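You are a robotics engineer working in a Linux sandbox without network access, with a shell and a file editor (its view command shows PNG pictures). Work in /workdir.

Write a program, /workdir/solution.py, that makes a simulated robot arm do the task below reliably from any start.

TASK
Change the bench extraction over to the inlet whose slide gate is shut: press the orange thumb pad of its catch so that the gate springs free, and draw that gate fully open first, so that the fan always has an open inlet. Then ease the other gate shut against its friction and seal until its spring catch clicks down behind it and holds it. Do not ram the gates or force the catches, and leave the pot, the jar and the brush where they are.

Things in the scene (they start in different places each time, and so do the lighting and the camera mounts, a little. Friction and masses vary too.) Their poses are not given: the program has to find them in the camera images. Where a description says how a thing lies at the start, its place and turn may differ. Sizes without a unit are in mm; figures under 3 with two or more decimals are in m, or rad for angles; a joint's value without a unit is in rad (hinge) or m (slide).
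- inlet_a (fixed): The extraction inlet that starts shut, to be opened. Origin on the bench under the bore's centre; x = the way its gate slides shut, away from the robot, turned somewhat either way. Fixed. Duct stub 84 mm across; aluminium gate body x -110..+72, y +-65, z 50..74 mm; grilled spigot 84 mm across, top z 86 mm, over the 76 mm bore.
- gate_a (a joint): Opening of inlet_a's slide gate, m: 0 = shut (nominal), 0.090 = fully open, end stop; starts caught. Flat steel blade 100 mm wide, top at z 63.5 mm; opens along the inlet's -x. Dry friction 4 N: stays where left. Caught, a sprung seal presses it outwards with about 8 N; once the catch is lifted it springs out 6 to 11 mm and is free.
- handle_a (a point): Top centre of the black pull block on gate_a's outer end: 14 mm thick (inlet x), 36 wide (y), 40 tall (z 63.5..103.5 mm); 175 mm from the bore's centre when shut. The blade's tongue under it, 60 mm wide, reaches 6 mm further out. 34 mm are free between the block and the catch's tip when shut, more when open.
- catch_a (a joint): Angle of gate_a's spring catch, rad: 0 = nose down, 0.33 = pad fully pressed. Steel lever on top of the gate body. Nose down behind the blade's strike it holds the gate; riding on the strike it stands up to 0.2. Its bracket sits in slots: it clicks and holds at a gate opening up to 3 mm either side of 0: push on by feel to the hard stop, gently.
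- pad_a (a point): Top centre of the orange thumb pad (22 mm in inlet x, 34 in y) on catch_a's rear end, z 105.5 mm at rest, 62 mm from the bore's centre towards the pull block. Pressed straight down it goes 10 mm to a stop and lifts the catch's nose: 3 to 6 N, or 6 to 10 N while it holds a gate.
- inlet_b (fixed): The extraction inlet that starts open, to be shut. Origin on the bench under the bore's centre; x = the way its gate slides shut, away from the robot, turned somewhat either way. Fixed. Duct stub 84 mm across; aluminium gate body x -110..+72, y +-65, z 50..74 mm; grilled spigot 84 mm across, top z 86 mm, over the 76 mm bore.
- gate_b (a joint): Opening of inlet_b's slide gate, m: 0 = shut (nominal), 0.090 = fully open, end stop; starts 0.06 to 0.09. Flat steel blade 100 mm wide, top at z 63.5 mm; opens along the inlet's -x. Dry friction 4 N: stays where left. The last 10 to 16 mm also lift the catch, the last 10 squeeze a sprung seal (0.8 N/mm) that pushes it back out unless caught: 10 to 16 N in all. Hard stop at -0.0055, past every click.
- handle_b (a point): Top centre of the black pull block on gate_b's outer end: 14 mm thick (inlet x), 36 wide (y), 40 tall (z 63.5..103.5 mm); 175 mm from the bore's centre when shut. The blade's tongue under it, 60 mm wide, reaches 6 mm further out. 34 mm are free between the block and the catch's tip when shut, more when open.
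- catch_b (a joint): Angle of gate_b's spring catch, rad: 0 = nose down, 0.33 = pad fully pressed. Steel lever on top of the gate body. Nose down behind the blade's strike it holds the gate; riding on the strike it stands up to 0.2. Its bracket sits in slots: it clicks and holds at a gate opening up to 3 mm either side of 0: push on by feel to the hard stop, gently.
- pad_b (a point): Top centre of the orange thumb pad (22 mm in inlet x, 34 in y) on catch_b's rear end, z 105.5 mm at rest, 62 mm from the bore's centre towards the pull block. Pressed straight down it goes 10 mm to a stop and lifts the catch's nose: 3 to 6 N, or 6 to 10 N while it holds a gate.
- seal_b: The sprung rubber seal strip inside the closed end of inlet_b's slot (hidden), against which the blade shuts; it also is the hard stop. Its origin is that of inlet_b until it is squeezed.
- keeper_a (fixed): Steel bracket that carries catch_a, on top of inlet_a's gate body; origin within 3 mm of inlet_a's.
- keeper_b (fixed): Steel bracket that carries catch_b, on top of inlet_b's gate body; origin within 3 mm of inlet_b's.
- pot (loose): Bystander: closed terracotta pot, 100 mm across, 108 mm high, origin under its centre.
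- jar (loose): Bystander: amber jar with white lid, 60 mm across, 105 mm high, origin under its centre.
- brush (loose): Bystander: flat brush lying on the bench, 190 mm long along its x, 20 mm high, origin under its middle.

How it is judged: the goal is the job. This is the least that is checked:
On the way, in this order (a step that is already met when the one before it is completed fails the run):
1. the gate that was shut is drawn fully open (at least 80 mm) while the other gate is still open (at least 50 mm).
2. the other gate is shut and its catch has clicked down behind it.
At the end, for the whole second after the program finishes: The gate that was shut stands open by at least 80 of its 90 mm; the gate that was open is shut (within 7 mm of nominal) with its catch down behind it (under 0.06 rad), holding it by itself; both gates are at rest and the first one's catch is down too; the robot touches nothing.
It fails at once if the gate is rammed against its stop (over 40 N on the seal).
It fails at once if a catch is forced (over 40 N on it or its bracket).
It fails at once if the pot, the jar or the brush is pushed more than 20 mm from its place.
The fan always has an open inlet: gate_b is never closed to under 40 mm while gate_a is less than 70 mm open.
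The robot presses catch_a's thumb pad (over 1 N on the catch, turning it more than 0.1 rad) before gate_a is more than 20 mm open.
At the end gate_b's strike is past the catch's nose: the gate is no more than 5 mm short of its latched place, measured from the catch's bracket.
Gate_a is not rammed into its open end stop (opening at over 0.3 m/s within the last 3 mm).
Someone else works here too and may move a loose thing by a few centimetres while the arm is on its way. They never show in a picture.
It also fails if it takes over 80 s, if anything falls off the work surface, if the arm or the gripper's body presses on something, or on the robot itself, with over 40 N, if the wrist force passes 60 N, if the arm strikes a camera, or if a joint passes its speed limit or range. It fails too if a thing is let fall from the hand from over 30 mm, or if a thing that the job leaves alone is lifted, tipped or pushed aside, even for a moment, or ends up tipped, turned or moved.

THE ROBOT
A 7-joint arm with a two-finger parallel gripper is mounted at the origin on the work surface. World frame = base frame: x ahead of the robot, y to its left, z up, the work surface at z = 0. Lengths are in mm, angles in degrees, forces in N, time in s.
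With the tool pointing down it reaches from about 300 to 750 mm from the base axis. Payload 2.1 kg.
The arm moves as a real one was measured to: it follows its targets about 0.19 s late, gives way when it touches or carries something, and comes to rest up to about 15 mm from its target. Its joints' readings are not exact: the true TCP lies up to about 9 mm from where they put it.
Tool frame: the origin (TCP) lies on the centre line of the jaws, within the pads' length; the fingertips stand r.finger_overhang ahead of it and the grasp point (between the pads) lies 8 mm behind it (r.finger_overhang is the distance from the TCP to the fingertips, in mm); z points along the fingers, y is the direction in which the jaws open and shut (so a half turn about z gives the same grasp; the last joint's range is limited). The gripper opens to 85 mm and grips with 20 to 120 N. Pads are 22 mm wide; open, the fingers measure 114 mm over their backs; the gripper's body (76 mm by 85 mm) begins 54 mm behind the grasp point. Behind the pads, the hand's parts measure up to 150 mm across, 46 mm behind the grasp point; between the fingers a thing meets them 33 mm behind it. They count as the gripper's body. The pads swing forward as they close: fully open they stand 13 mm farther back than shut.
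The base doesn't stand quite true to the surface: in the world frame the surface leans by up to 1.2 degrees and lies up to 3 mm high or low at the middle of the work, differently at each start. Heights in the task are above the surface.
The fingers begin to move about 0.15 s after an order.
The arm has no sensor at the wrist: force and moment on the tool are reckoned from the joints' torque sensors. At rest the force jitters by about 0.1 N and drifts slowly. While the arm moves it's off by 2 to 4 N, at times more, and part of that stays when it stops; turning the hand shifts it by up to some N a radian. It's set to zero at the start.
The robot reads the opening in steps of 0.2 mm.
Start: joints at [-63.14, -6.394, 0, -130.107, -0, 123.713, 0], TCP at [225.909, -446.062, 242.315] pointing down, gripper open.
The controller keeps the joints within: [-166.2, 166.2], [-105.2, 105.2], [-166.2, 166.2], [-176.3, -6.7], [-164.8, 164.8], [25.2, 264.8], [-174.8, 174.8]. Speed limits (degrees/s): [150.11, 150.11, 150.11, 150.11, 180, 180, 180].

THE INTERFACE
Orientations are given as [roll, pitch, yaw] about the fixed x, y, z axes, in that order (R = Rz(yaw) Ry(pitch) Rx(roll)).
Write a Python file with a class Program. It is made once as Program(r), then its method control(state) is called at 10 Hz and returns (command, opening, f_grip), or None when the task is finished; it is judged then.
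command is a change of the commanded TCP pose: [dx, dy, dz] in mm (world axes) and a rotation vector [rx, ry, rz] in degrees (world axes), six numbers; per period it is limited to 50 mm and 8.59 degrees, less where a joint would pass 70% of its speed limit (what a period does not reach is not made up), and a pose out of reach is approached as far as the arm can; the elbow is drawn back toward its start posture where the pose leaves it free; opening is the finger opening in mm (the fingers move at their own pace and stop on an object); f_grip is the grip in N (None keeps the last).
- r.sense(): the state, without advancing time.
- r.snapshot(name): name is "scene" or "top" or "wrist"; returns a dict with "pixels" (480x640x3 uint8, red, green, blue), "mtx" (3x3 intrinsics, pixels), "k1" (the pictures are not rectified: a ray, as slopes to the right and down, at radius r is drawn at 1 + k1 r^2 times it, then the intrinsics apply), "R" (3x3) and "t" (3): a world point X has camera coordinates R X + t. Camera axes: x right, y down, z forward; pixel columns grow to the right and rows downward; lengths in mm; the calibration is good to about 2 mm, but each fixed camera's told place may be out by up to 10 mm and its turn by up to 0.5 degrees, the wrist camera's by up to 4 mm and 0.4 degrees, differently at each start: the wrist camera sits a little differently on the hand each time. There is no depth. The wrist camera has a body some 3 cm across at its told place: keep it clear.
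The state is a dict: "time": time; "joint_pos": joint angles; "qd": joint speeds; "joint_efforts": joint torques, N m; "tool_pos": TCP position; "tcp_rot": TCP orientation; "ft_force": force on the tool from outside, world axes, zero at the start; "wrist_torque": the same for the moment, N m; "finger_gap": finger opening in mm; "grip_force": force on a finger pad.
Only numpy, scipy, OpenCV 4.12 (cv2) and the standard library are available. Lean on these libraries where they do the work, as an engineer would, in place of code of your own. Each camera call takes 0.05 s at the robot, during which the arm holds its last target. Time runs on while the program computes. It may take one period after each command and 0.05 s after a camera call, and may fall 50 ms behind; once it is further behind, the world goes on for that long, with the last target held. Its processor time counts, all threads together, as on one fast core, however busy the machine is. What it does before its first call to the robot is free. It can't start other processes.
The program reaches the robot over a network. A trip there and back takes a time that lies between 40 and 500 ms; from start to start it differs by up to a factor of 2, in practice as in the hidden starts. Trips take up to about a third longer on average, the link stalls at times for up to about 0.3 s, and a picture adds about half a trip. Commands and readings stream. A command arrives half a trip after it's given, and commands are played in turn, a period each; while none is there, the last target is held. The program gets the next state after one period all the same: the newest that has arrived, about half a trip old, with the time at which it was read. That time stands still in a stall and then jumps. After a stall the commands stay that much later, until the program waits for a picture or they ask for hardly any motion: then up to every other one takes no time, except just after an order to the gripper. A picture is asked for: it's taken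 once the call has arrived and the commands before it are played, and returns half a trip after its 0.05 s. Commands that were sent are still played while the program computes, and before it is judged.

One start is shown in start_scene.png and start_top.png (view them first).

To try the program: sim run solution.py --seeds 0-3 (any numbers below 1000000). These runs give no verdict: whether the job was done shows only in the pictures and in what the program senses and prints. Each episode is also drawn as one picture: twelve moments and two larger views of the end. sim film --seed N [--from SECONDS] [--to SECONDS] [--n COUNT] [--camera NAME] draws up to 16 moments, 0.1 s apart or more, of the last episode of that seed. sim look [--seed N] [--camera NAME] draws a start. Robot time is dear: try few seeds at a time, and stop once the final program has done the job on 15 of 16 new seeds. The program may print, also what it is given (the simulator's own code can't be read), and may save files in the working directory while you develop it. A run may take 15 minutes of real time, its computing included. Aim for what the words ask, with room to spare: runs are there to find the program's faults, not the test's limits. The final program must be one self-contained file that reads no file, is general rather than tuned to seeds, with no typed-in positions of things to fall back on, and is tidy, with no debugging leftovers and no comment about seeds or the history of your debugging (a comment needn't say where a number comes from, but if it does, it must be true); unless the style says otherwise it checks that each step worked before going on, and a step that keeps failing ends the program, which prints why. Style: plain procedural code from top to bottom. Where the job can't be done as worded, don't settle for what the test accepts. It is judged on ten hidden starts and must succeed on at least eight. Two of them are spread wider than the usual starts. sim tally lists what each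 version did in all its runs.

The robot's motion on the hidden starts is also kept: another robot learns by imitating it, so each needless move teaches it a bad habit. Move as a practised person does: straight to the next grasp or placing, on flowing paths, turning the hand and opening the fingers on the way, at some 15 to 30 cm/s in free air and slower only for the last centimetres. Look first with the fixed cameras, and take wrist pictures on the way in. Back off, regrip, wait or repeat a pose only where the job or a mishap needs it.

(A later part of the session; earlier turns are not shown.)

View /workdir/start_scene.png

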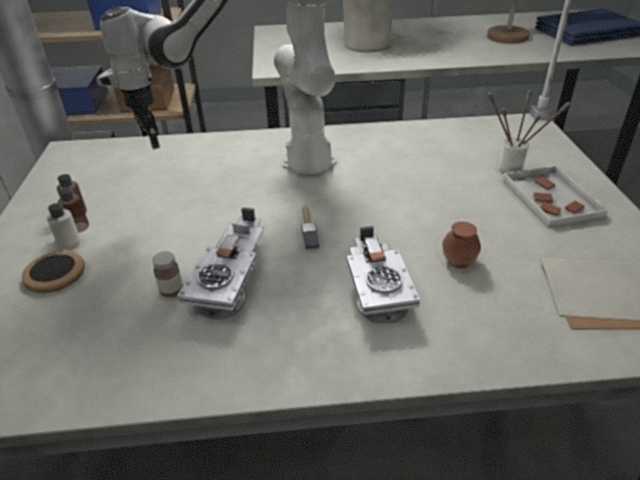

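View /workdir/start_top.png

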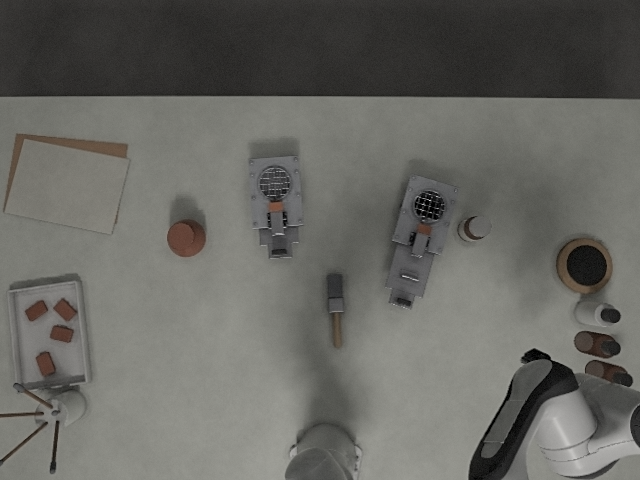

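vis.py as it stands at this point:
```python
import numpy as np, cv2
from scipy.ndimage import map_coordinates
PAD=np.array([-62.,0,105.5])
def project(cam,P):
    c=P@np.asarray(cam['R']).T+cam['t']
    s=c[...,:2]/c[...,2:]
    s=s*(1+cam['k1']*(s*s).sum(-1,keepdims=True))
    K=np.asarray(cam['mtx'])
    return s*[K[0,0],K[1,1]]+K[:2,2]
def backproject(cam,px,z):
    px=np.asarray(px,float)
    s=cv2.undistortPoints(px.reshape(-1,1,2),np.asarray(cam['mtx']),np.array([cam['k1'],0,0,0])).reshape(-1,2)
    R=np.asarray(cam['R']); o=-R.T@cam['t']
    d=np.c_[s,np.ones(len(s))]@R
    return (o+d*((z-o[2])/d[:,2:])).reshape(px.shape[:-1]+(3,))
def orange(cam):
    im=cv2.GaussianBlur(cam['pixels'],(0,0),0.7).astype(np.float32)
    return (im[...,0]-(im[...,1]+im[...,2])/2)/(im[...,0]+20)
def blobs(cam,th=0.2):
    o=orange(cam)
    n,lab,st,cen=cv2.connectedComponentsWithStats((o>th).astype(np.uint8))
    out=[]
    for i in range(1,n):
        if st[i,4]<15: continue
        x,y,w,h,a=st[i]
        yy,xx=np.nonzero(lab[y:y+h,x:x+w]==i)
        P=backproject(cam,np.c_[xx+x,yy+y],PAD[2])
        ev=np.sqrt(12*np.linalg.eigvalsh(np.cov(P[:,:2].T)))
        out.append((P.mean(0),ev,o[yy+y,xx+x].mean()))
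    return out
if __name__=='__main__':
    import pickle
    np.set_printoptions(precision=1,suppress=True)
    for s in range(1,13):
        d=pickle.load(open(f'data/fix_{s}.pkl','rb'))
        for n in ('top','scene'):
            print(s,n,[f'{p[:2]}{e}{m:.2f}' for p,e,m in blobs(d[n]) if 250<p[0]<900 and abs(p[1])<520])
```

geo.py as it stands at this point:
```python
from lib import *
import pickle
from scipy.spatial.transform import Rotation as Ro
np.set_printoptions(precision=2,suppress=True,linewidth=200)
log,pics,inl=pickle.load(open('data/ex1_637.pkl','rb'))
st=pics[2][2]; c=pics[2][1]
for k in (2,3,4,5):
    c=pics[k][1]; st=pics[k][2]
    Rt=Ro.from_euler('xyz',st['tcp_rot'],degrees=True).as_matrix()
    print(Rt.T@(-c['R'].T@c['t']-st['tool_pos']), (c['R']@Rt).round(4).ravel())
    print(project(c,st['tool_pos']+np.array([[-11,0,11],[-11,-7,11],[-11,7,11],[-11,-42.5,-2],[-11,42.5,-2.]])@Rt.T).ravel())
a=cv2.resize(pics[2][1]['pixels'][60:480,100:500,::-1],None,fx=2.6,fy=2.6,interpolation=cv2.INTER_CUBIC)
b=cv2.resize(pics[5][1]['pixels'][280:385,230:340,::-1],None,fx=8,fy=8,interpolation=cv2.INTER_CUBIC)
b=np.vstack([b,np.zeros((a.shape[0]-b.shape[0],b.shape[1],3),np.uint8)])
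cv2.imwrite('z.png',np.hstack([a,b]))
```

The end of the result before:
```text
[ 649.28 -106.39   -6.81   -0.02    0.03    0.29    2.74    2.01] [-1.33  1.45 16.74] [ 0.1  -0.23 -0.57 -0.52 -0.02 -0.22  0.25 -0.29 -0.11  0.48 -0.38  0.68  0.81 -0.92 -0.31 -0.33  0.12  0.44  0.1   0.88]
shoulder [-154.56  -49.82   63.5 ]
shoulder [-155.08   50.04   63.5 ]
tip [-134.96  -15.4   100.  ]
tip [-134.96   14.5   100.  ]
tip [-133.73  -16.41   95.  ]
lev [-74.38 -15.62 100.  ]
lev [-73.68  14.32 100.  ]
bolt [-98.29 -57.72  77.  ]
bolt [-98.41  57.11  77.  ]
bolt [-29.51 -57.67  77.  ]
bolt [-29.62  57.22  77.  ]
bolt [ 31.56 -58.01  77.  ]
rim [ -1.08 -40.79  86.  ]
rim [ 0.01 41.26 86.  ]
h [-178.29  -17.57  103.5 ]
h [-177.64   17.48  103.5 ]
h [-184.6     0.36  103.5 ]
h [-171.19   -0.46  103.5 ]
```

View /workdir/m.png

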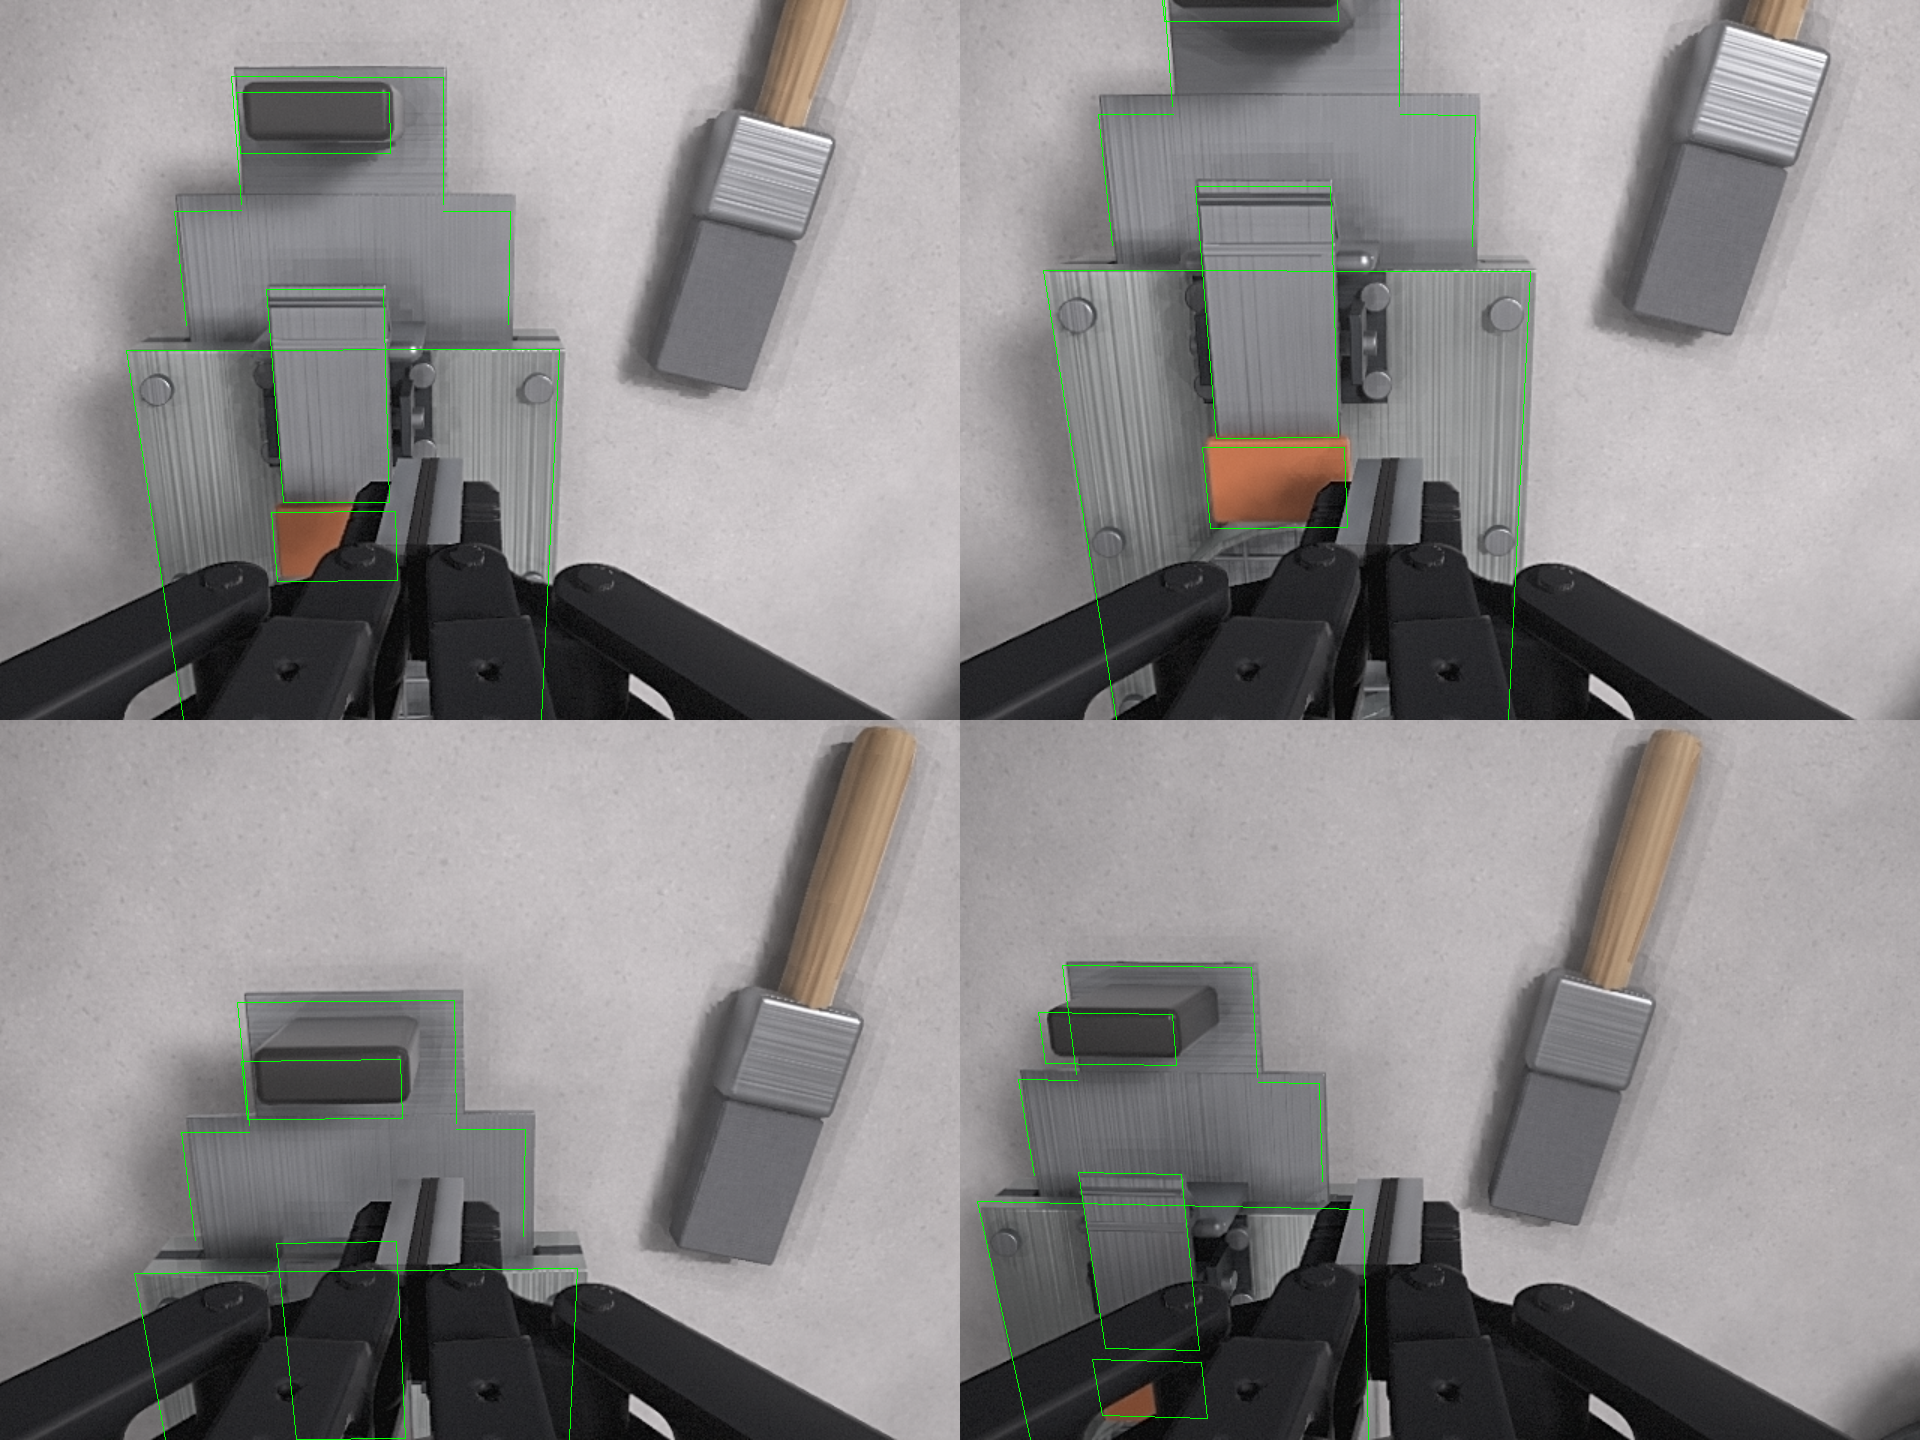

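```bash
cd /workdir; cat > solution.py <<'E'
"""Change the bench extraction over from the open inlet to the shut one.

The shut fingertips do all the work: they press the catch's thumb pad, hook behind the freed
gate's pull block and draw it open, then push the other gate home until it has latched.
Lengths are in mm, forces in N, times in s; angles are in rad unless they go to the robot.
"""
from itertools import product
from types import SimpleNamespace

import cv2
import numpy as np
from scipy.optimize import least_squares
from scipy.spatial.transform import Rotation

# An inlet in its own frame, with the gate shut.
PAD = np.array([-62.0, 0.0, 105.5])
PAD_TRAVEL = 10.0
BLOCK_OUTER, BLOCK_INNER, BLOCK_TOP = -182.0, -168.0, 103.5
CATCH_TIP = -134.0
BLADE_TOP, BODY_TOP = 63.5, 74.0
FULLY_OPEN, HARD_STOP = 90.0, -5.5

# An inlet's pose is a vector: origin, heading, gate opening, the catch bracket's shift
# towards the pull block, and the bench's lean about the inlet's x and y.
X, Y, Z, YAW, OPENING, BRACKET, ROLL, PITCH = range(8)

# The hand. Heights are those of the fingertips above the bench.
FINGER_HALF = 11.0
OPEN, SHUT, GRIP = 85.0, 0.0, 60.0
SLIDE_HEIGHT, CLEAR_HEIGHT, LOOK_HEIGHT = 83.0, 130.0, 200.0

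PERIOD = 0.1
FREE_SPEED, ACCELERATION = 280.0, 600.0
PRESS_FORCE, DRAW_FORCE, PUSH_FORCE = 15.0, 12.0, 23.0
TRIES = 3


class StepFailed(Exception):
    """A step of the job did not work; the message says why."""


# ---------------------------------------------------------------- cameras and edges

def project(cam, points):
    local = points @ np.asarray(cam["R"]).T + cam["t"]
    slope = local[..., :2] / local[..., 2:]
    slope = slope * (1 + cam["k1"] * (slope[..., :1] ** 2 + slope[..., 1:] ** 2))
    mtx = np.asarray(cam["mtx"])
    return slope * mtx.diagonal()[:2] + mtx[:2, 2]


def camera_place(cam):
    return -np.asarray(cam["R"]).T @ cam["t"]


def pixels_on_plane(cam, pixels, height):
    slope = cv2.undistortPoints(pixels.astype(float)[:, None], np.asarray(cam["mtx"]),
                                np.array([cam["k1"], 0, 0, 0]))[:, 0]
    rays = np.c_[slope, np.ones(len(slope))] @ np.asarray(cam["R"])
    eye = camera_place(cam)
    return eye + rays * (height - eye[2]) / rays[:, 2:]


def orangeness(pixels):
    red, green, blue = cv2.split(pixels.astype(np.float32))
    return (red - (green + blue) / 2) / (red + 20)


def gradients(cam, blur, hidden=None):
    """Image of (d/du, d/dv) of log brightness and of orangeness, zero where hidden."""
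    grey = cv2.cvtColor(cam["pixels"], cv2.COLOR_RGB2GRAY).astype(np.float32)
    layers = []
    for layer in (np.log(grey + 10), orangeness(cam["pixels"])):
        layer = cv2.GaussianBlur(layer, (0, 0), blur)
        layers += [cv2.Sobel(layer, -1, du, 1 - du, scale=blur / 8) for du in (1, 0)]
    grad = cv2.merge(layers)
    if hidden is not None:
        grad[hidden] = 0
    return grad


def edge_normals(cam, points, tangents):
    along = project(cam, points + tangents) - project(cam, points)
    return along[:, ::-1] * [1, -1] / np.linalg.norm(along, axis=1, keepdims=True)


def edge_strength(grad, pixels, normals):
    """How much the picture changes across, rather than along, edges at pixels (m, n, 2)."""
    g = cv2.remap(grad, pixels.astype(np.float32), None, cv2.INTER_LINEAR)
    nu, nv = normals.T.astype(np.float32)
    return np.maximum(*[abs(g[..., k] * nu + g[..., k + 1] * nv)
                        - abs(g[..., k] * nv - g[..., k + 1] * nu) for k in (0, 2)])


def best_shift(cam, grad, points, tangents, shifts):
    """The shift that lays the model's edges best on the picture's, and its score (0..1)."""
    pixels = project(cam, points + shifts[:, None])
    strength = edge_strength(grad, pixels, edge_normals(cam, points, tangents))
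    score = np.tanh(strength / 0.03).mean(axis=1)
    return shifts[score.argmax()], score.max()


def grid(axes, *steps):
    return np.array(list(product(*steps))) @ axes


def span(half, step):
    return np.arange(-half, half + step / 2, step)


def fit_edges(cam, grad, model, tangents, guess, spread):
    """Refine the parameters of model(parameters) -> points, each held near its guess by its
    spread. Returns them and which points then lie on an edge."""
    params = guess
    for reach in (5.0, 3.0, 2.0):
        pixels = project(cam, model(params))
        normals = edge_normals(cam, model(params), tangents)
        offsets = span(reach, 0.25)
        strength = edge_strength(grad, pixels + offsets[:, None, None] * normals, normals)
        peak = (strength * (1 - 0.3 * (offsets[:, None] / reach) ** 2)).argmax(axis=0)
        seen = (strength.max(axis=0) > 0.012) & (abs(offsets[peak]) < reach)
        edges = pixels + offsets[peak, None] * normals

        def misses(p):
            return ((project(cam, model(p)) - edges) * normals).sum(axis=1)

        params = least_squares(lambda p: np.r_[misses(p)[seen], (p - guess) / spread], params,
                               x_scale=spread, loss="soft_l1", f_scale=0.7, max_nfev=6).x
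    return params, seen & (abs(misses(params)) < 1.5)


def sample_edges(segments, step):
    """Points along straight edges, and the edges' directions there."""
    points, tangents = [], []
    for a, b in np.array(segments, float):
        length = np.linalg.norm(b - a)
        count = max(2, int(length / step))
        points.append(a + np.outer((np.arange(count) + 0.5) / count, b - a))
        tangents.append(np.tile((b - a) / length, (count, 1)))
    return np.vstack(points), np.vstack(tangents)


def mirrored(*paths):
    """The edges of some polylines and of their mirror images in y."""
    return [np.array([a, b]) * [1, side, 1]
            for path in paths for a, b in zip(path, path[1:]) for side in (1, -1)]


def rectangle(x0, x1, half_width, z):
    return mirrored([(x0, 0, z), (x0, half_width, z), (x1, half_width, z), (x1, 0, z)])


# ---------------------------------------------------------------- finding things

def body_edges():
    return rectangle(-110, 72, 65, BODY_TOP)


def catch_edges():
    return rectangle(PAD[0] - 11, PAD[0] + 11, 17, PAD[2])


def gate_edges(opening):
    """The pull block's top, and the outline of as much blade as stands out of the body."""
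    outline = [(-188, 0), (-188, 30), (-152, 30), (-152, 50), (opening - 118, 50)]
    return (rectangle(BLOCK_OUTER + 0.3, BLOCK_INNER - 0.3, 17.6, BLOCK_TOP)
            + mirrored([(x, y, BLADE_TOP) for x, y in outline]))


def axes_of(inlet):
    """Rows: the inlet's x, y and z axes in the world."""
    return Rotation.from_euler("xyz", inlet[[ROLL, PITCH, YAW]]).as_matrix().T


def at(inlet, x, y, z):
    return inlet[:3] + np.array([x, y, z]) @ axes_of(inlet)


def in_inlet(inlet, point):
    return axes_of(inlet) @ (point - inlet[:3])


def find_pads(top):
    """Orange patches of about a thumb pad's size."""
    mask = cv2.GaussianBlur(orangeness(top["pixels"]), (0, 0), 0.7) > 0.18
    count, labels, stats, _ = cv2.connectedComponentsWithStats(mask.astype(np.uint8))
    pads = []
    for label in range(1, count):
        if 25 < stats[label, cv2.CC_STAT_AREA] < 400:
            patch = pixels_on_plane(top, np.argwhere(labels == label)[:, ::-1], PAD[2])
            short, long = np.sqrt(12 * np.linalg.eigvalsh(np.cov(patch[:, :2].T)))
            if 12 < short < 32 and 20 < long < 45:
                pads.append(patch.mean(axis=0))
    return pads


def find_inlets(top):
    """Rough poses of the shut and the open inlet from the top camera, or None."""
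    grad = gradients(top, 1.0)
    body, body_along = sample_edges(body_edges(), 10)
    gate, gate_along = sample_edges(gate_edges(0), 5)
    found = []
    for pad in find_pads(top):
        headings = []
        for yaw in np.radians(span(75, 1.5)):
            axes = Rotation.from_euler("z", yaw).as_matrix().T
            origins = pad - PAD @ axes + grid(axes[:2], span(4, 2), span(2, 2))
            origin, score = best_shift(top, grad, body @ axes, body_along @ axes, origins)
            headings.append((score, yaw, origin, axes))
        body_score, yaw, origin, axes = max(headings, key=lambda heading: heading[0])
        shift, gate_score = best_shift(top, grad, origin + gate @ axes, gate_along @ axes,
                                       grid(-axes[:1], np.arange(-6, FULLY_OPEN + 7)))
        if body_score + gate_score > 0.55:
            found.append((body_score + gate_score, np.r_[origin, yaw, -shift @ axes[0], 0, 0, 0]))
    best = [inlet for _, inlet in sorted(found, key=lambda item: -item[0])[:2]]
    best.sort(key=lambda inlet: inlet[OPENING])
    return best if len(best) == 2 and best[0][OPENING] < 25 and best[1][OPENING] > 45 else None


def tool_axes(state):
    return Rotation.from_euler("xyz", state["tcp_rot"], degrees=True).as_matrix().T


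def find_fingertips(wrist, state, overhang):
    """Where the shut fingertips are in the tool frame as the wrist camera sees them, which
    cancels the error of its mount, or None. The hand must be open and at rest."""
    y, z = state["finger_gap"] / 2, overhang - 13
    pads, along = sample_edges(mirrored(
        [(-9, y, z), (7, y, z)], [(11, y, z - 4), (11, y, z - 20)],
        [(-11, y + 1, z), (-11, y + 6, z)], [(-11, y + 1.7, z - 3), (-11, y + 1.7, z - 33)]), 1.0)
    axes = tool_axes(state)
    pads, along = state["tool_pos"] + pads @ axes, along @ axes
    shift, _ = best_shift(wrist, gradients(wrist, 2.0), pads, along,
                          grid(axes, span(7, 1), span(7, 1), span(6, 2)))
    shift, on_edge = fit_edges(wrist, gradients(wrist, 1.0), lambda s: pads + s, along,
                               shift, np.full(3, 3.0))
    return axes @ shift + [0, 0, overhang] if on_edge.mean() > 0.5 else None


def behind_fingers(arm, wrist):
    """The part of a wrist picture that the hand covers."""
    rows, columns = np.indices(wrist["pixels"].shape[:2], sparse=True)
    below, aside = rows - arm.tip_pixel[1], abs(columns - arm.tip_pixel[0])
    if arm.opening == OPEN:
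        return (below > 8) & (aside > 132) | (below > 160)
    return (below > -6) & (aside < 62) | (below > 62)


def measure_inlet(arm, wrist, guess, reach, openings):
    """An inlet's pose from a wrist picture, or None. It lies within reach of the guess, and
    its gate's opening is looked for among the openings."""
    hidden = behind_fingers(arm, wrist)
    soft, sharp = gradients(wrist, 2.5, hidden), gradients(wrist, 1.2, hidden)
    parts = [sample_edges(body_edges(), 8), sample_edges(gate_edges(guess[OPENING]), 4),
             sample_edges(catch_edges(), 4)]
    part = np.concatenate([np.full(len(points), k) for k, (points, _) in enumerate(parts)])
    body, gate, catch = part == 0, part == 1, part == 2
    axes = axes_of(guess)
    points, along = np.vstack([p for p, _ in parts]), np.vstack([t for _, t in parts]) @ axes

    def model(inlet):
        slid = points - np.outer(gate * inlet[OPENING] + catch * inlet[BRACKET], [1, 0, 0])
        return inlet[:3] + slid @ axes_of(inlet)

    inlet = guess.copy()
    sight = at(guess, BLOCK_INNER - guess[OPENING], 0, BODY_TOP) - camera_place(wrist)
    directions = np.array([axes[0], axes[1], sight / sight[2]])
    for grad, shifts in ((soft, grid(directions, span(reach, 3), span(reach, 3), span(reach // 30 * 10, 10))),
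                         (sharp, grid(directions, span(3, 1), span(3, 1), span(8, 2)))):
        inlet[:3] += best_shift(wrist, grad, model(inlet), along, shifts)[0]
    for index, chosen, values in ((OPENING, gate, openings), (BRACKET, catch, span(5, 0.5))):
        shift, score = best_shift(wrist, sharp, model(inlet)[chosen], along[chosen],
                                  grid(-axes[:1], values - inlet[index]))
        if score > 0.25:
            inlet[index] -= shift @ axes[0]
    inlet, on_edge = fit_edges(wrist, sharp, model, along, inlet,
                               np.array([10, 10, 10, 0.05, 2, 2, 0.003, 0.003]))
    arm.debug = (model(inlet), on_edge, part)
    return inlet if on_edge[gate].mean() > 0.4 else None


def look(arm, guess, reach, openings):
    for _ in range(TRIES):
        inlet = measure_inlet(arm, arm.robot.snapshot("wrist"), guess, reach, openings)
        if inlet is not None:
            return inlet
    raise StepFailed("the wrist camera cannot make out the gate")


# ---------------------------------------------------------------- moving

def fingertips(arm):
    return arm.state["tool_pos"] + arm.tip_offset @ tool_axes(arm.state)


def aim(arm, target, yaw):
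    """One period's command towards a fingertip target."""
    tcp = target + arm.trim - Rotation.from_euler("xyz", [np.pi, 0, yaw]).apply(arm.tip_offset)
    command = np.r_[tcp - arm.tcp, 0, 0, np.degrees(yaw - arm.yaw)]
    arm.target, arm.tcp, arm.yaw = target, tcp, yaw
    return command, arm.opening, GRIP


def glide(arm, points, yaw, end_speed=0.0, speed=FREE_SPEED):
    """Follow the Bezier curve from the present target through the control points."""
    u = np.linspace(0, 1, 100)[:, None]
    curve = [arm.target, *points]
    while len(curve) > 1:
        curve = [a + u * (b - a) for a, b in zip(curve, curve[1:])]
    curve = curve[0]
    arc = np.r_[0, np.cumsum(np.linalg.norm(np.diff(curve, axis=0), axis=1))]
    done, now, start_yaw = 0.0, 0.0, arm.yaw
    while done < arc[-1]:
        braking = np.sqrt(end_speed ** 2 + 1.4 * ACCELERATION * (arc[-1] - done))
        now = min(speed, now + ACCELERATION * PERIOD, braking)
        done = min(arc[-1], done + now * PERIOD)
        target = np.array([np.interp(done, arc, axis) for axis in curve.T])
        yield aim(arm, target, start_yaw + (yaw - start_yaw) * done / arc[-1])


def feel(arm, direction, expected, speed, force):
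    """Move on in a straight line until something resists with the force, slowing down for a
    stop expected at that distance. Returns whether it was met."""
    start, unloaded = arm.target, arm.state["ft_force"]
    sent = now = 0.0
    for step in range(120):
        offset = fingertips(arm) - start
        reached = offset @ direction
        load = (unloaded - arm.state["ft_force"]) @ direction
        if load > force:
            return True
        if reached > expected + 15 or sent - reached > 60:
            return False
        if step > 3:
            arm.trim = arm.trim - 0.12 * (offset - reached * direction)
        now = min(speed, now + 30, max(20, 1.5 * (expected - reached - 10)))
        sent += now * PERIOD
        yield aim(arm, start + sent * direction, arm.yaw)
    return False


def settle(arm, periods):
    for _ in range(periods):
        yield aim(arm, arm.target, arm.yaw)


def retrim(arm):
    arm.state = arm.robot.sense()
    arm.trim = arm.trim + arm.target - fingertips(arm)


# ---------------------------------------------------------------- the job

def job(arm):
    robot = arm.robot
    shut, other = find_inlets(robot.snapshot("top"))
    wrist = robot.snapshot("wrist")
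    arm.state = robot.sense()
    arm.tip_offset = find_fingertips(wrist, arm.state, robot.finger_overhang)
    arm.target, arm.tcp = fingertips(arm), arm.state["tool_pos"]
    arm.yaw = np.radians(arm.state["tcp_rot"][2])
    arm.tip_pixel = project(wrist, arm.target - FINGER_HALF * tool_axes(arm.state)[0])

    yield from glide(arm, [at(shut, -105, 0, LOOK_HEIGHT)], shut[YAW])
    shut[OPENING] = 0
    shut = look(arm, shut, 48, span(6, 0.5))
    arm.opening = SHUT
    x = PAD[0] - shut[BRACKET] + 7
    arm.trim = np.array([0, 0, 3.0])
    yield from glide(arm, [at(shut, x, 0, 180), at(shut, x, 0, CLEAR_HEIGHT)], shut[YAW], 40)
    print((yield from feel(arm, -axes_of(shut)[2], CLEAR_HEIGHT - PAD[2] + PAD_TRAVEL, 40, PRESS_FORCE)), in_inlet(shut, fingertips(arm)))
    yield from glide(arm, [at(shut, x, 0, 150), at(shut, -100, 0, 145), at(shut, -155, 0, 140)], shut[YAW])
    shut[OPENING] += 8
    shut = look(arm, shut, 6, np.arange(-5, 25, 0.5))
    x = (BLOCK_INNER - shut[OPENING] + CATCH_TIP - shut[BRACKET]) / 2
    yield from glide(arm, [at(shut, x, 0, 130), at(shut, x, 0, SLIDE_HEIGHT)], shut[YAW], speed=80)
    yield from settle(arm, 2)
    end = BLOCK_INNER - FULLY_OPEN + FINGER_HALF
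    print((yield from feel(arm, -axes_of(shut)[0], x - end, 100, DRAW_FORCE)), in_inlet(shut, fingertips(arm)), end)
    yield from glide(arm, [at(shut, end + 8, 0, SLIDE_HEIGHT)], shut[YAW], 50)
    block = BLOCK_OUTER - other[OPENING]
    yield from glide(arm, [at(shut, end + 8, 0, LOOK_HEIGHT), at(other, block + 25, 0, LOOK_HEIGHT)], other[YAW])
    other = look(arm, other, 48, other[OPENING] + span(6, 0.5))
    x = BLOCK_OUTER - other[OPENING] - FINGER_HALF - 15
    yield from glide(arm, [at(other, x - 5, 0, 180), at(other, x, 0, 130), at(other, x, 0, SLIDE_HEIGHT)], other[YAW], speed=160)
    yield from settle(arm, 2)
    end = BLOCK_OUTER - HARD_STOP - FINGER_HALF
    print((yield from feel(arm, axes_of(other)[0], end - x, 100, PUSH_FORCE)), in_inlet(other, fingertips(arm)), end)
    yield from glide(arm, [at(other, end - 20, 0, SLIDE_HEIGHT)], other[YAW], 50)
    yield from glide(arm, [at(other, end - 20, 0, 140)], other[YAW], 150)
    arm.opening = OPEN
    yield from glide(arm, [at(other, -175, 0, LOOK_HEIGHT)], other[YAW])
    yield from settle(arm, 4)
    other[OPENING] = 0
    other = look(arm, other, 12, np.arange(-6, 20, 0.5))


class Program:
    def __init__(self, r):
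        self.arm = SimpleNamespace(robot=r, opening=OPEN, trim=np.zeros(3))
        self.steps = job(self.arm)

    def control(self, state):
        self.arm.state = state
        try:
            return next(self.steps, None)
        except StepFailed as reason:
            print("Stopped:", reason)
            return None
E
cat > tv.py <<'E'
from solution import *
import pickle,time
np.set_printoptions(precision=2,suppress=True,linewidth=200)
T=[]
for s in range(1,13):
    d=pickle.load(open(f'data/fix_{s}.pkl','rb')); t=time.process_time()
    I=find_inlets(d['top']); t1=time.process_time()
    tip=find_fingertips(d['wrist'],d['state'],11); T.append(tip)
    print(s,I[0][:5],I[1][:5],tip,'%.2f %.2f'%(t1-t,time.process_time()-t1))
print(np.mean(T,0),np.std(T,0))
d=pickle.load(open(f'data/fix_1.pkl','rb'))
log,pics,inl=pickle.load(open('data/ex1_637.pkl','rb'))
A,B=find_inlets(d['top']); st=d['state']
arm=SimpleNamespace(state=st,tip_offset=T[0]); arm.tip_pixel=project(d['wrist'],fingertips(arm)-11*tool_axes(st)[0]); print(arm.tip_pixel)
ims=[]
for k,g,op,re in [(1,A,85,48),(2,A,85,48),(3,A,0,48),(5,None,0,6),(6,None,0,6),(7,B,0,48),(8,B,0,48),(10,None,0,6)]:
    arm.opening=op; t=time.process_time()
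    if g is None: g=r
    r=measure_inlet(arm,pics[k][1],g,re,g[4]+span(6,.5)); P,on,part=arm.debug
    print(k,r,[on[part==i].mean().round(2) for i in range(3)],time.process_time()-t)
    im=pics[k][1]['pixels'][...,::-1].copy(); im[behind_fingers(arm,pics[k][1])]//=2
    for u,o in zip(project(pics[k][1],P),on): cv2.circle(im,tuple(u.round().astype(int).tolist()),2,(0,255,0) if o else (0,0,255),-1)
    ims.append(im)
ims.append(im*0)
cv2.imwrite('m.png',np.vstack([np.hstack(ims[i:i+3]) for i in (0,3,6)]))
E
python3 tv.py
```

View /workdir/m.png

```text
1 [636.69 -76.23   0.     0.31   0.  ] [629.9  281.91   0.    -0.16  70.  ] [ 1.6  3.2 11.2] 0.06 0.05
2 [709.27  71.17   0.    -0.58   0.  ] [ 711.31 -151.54    0.     -0.08   80.  ] [ 4.02  1.01 10.37] 0.05 0.04
3 [600.14 -99.51   0.     0.05   5.  ] [669.56 252.71   0.     0.29  92.  ] [0.72 1.04 9.07] 0.05 0.04
4 [714.48 111.55   0.    -0.1   -3.  ] [ 665.25 -290.56    0.     -0.5    67.  ] [-0.66  0.4  15.03] 0.05 0.04
5 [ 605.53 -135.65    0.     -0.08   -1.  ] [680.82 266.41   0.    -0.21  84.  ] [-2.65 -0.39 13.76] 0.06 0.04
6 [644.04 230.75   0.     0.05  -4.  ] [735.84 -56.4    0.    -0.05  80.  ] [ 0.22 -0.74  9.09] 0.07 0.04
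7 [ 624.38 -208.17    0.     -0.58    3.  ] [675.33 196.39   0.    -0.16  78.  ] [ 0.25  1.64 10.87] 0.05 0.05
8 [666.55 199.59   0.    -0.13   0.  ] [ 615.2  -191.74    0.      0.13   69.  ] [ 1.04  2.04 11.21] 0.05 0.04
9 [626.07 -17.48   0.     0.45   3.  ] [701.86 219.05   0.     0.45  83.  ] [ 0.13 -1.02 11.17] 0.05 0.04
10 [640.62  50.74   0.    -0.47  -1.  ] [ 698.16 -212.62    0.      0.16   84.  ] [ 2.4   3.02 13.64] 0.05 0.04
11 [666.26  92.12   0.    -0.16  -1.  ] [ 633.3  -303.61    0.     -0.6    83.  ] [ 3.25 -0.53 13.5 ] 0.05 0.04
12 [ 659.15 -263.41    0.     -0.05    0.  ] [614.09 238.78   0.    -0.13  74.  ] [-1.31  0.85  9.43] 0.05 0.04
[ 0.75  0.88 11.53] [1.81 1.35 1.92]
[287.34 300.65]
1 [ 648.95 -104.86   -5.83    0.3     2.7     1.42   -0.01    0.02] [np.float64(0.55), np.float64(0.98), np.float64(0.96)] 0.11001882399999996
2 [ 649.11 -105.1    -5.78    0.3     2.59    1.17   -0.01    0.02] [np.float64(0.51), np.float64(0.99), np.float64(0.96)] 0.08526909900000001
3 [ 646.22 -104.54   -6.      0.3     0.12   -1.01   -0.01    0.02] [np.float64(0.33), np.float64(0.94), np.float64(0.27)] 0.08747867599999992
5 [ 643.47 -103.34   -5.74    0.3    -1.66   -1.01   -0.01    0.02] [np.float64(0.11), np.float64(0.92), np.float64(0.0)] 0.03732467400000017
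6 [ 645.03 -105.26   -3.6     0.29   -2.09   -1.01   -0.03    0.02] [np.float64(0.14), np.float64(0.94), np.float64(0.0)] 0.033322436999999816
7 [641.87 262.3    1.08  -0.13  69.99  -0.    -0.    -0.  ] [np.float64(0.0), np.float64(0.98), np.float64(0.0)] 0.1102523569999998
8 [641.94 262.16   0.73  -0.13  69.98  -0.    -0.     0.  ] [np.float64(0.0), np.float64(0.97), np.float64(0.0)] 0.11073846999999981
10 [641.21 261.35  -1.75  -0.13  70.84  -0.    -0.     0.  ] [np.float64(0.22), np.float64(0.54), np.float64(0.0)] 0.03694595699999992
```

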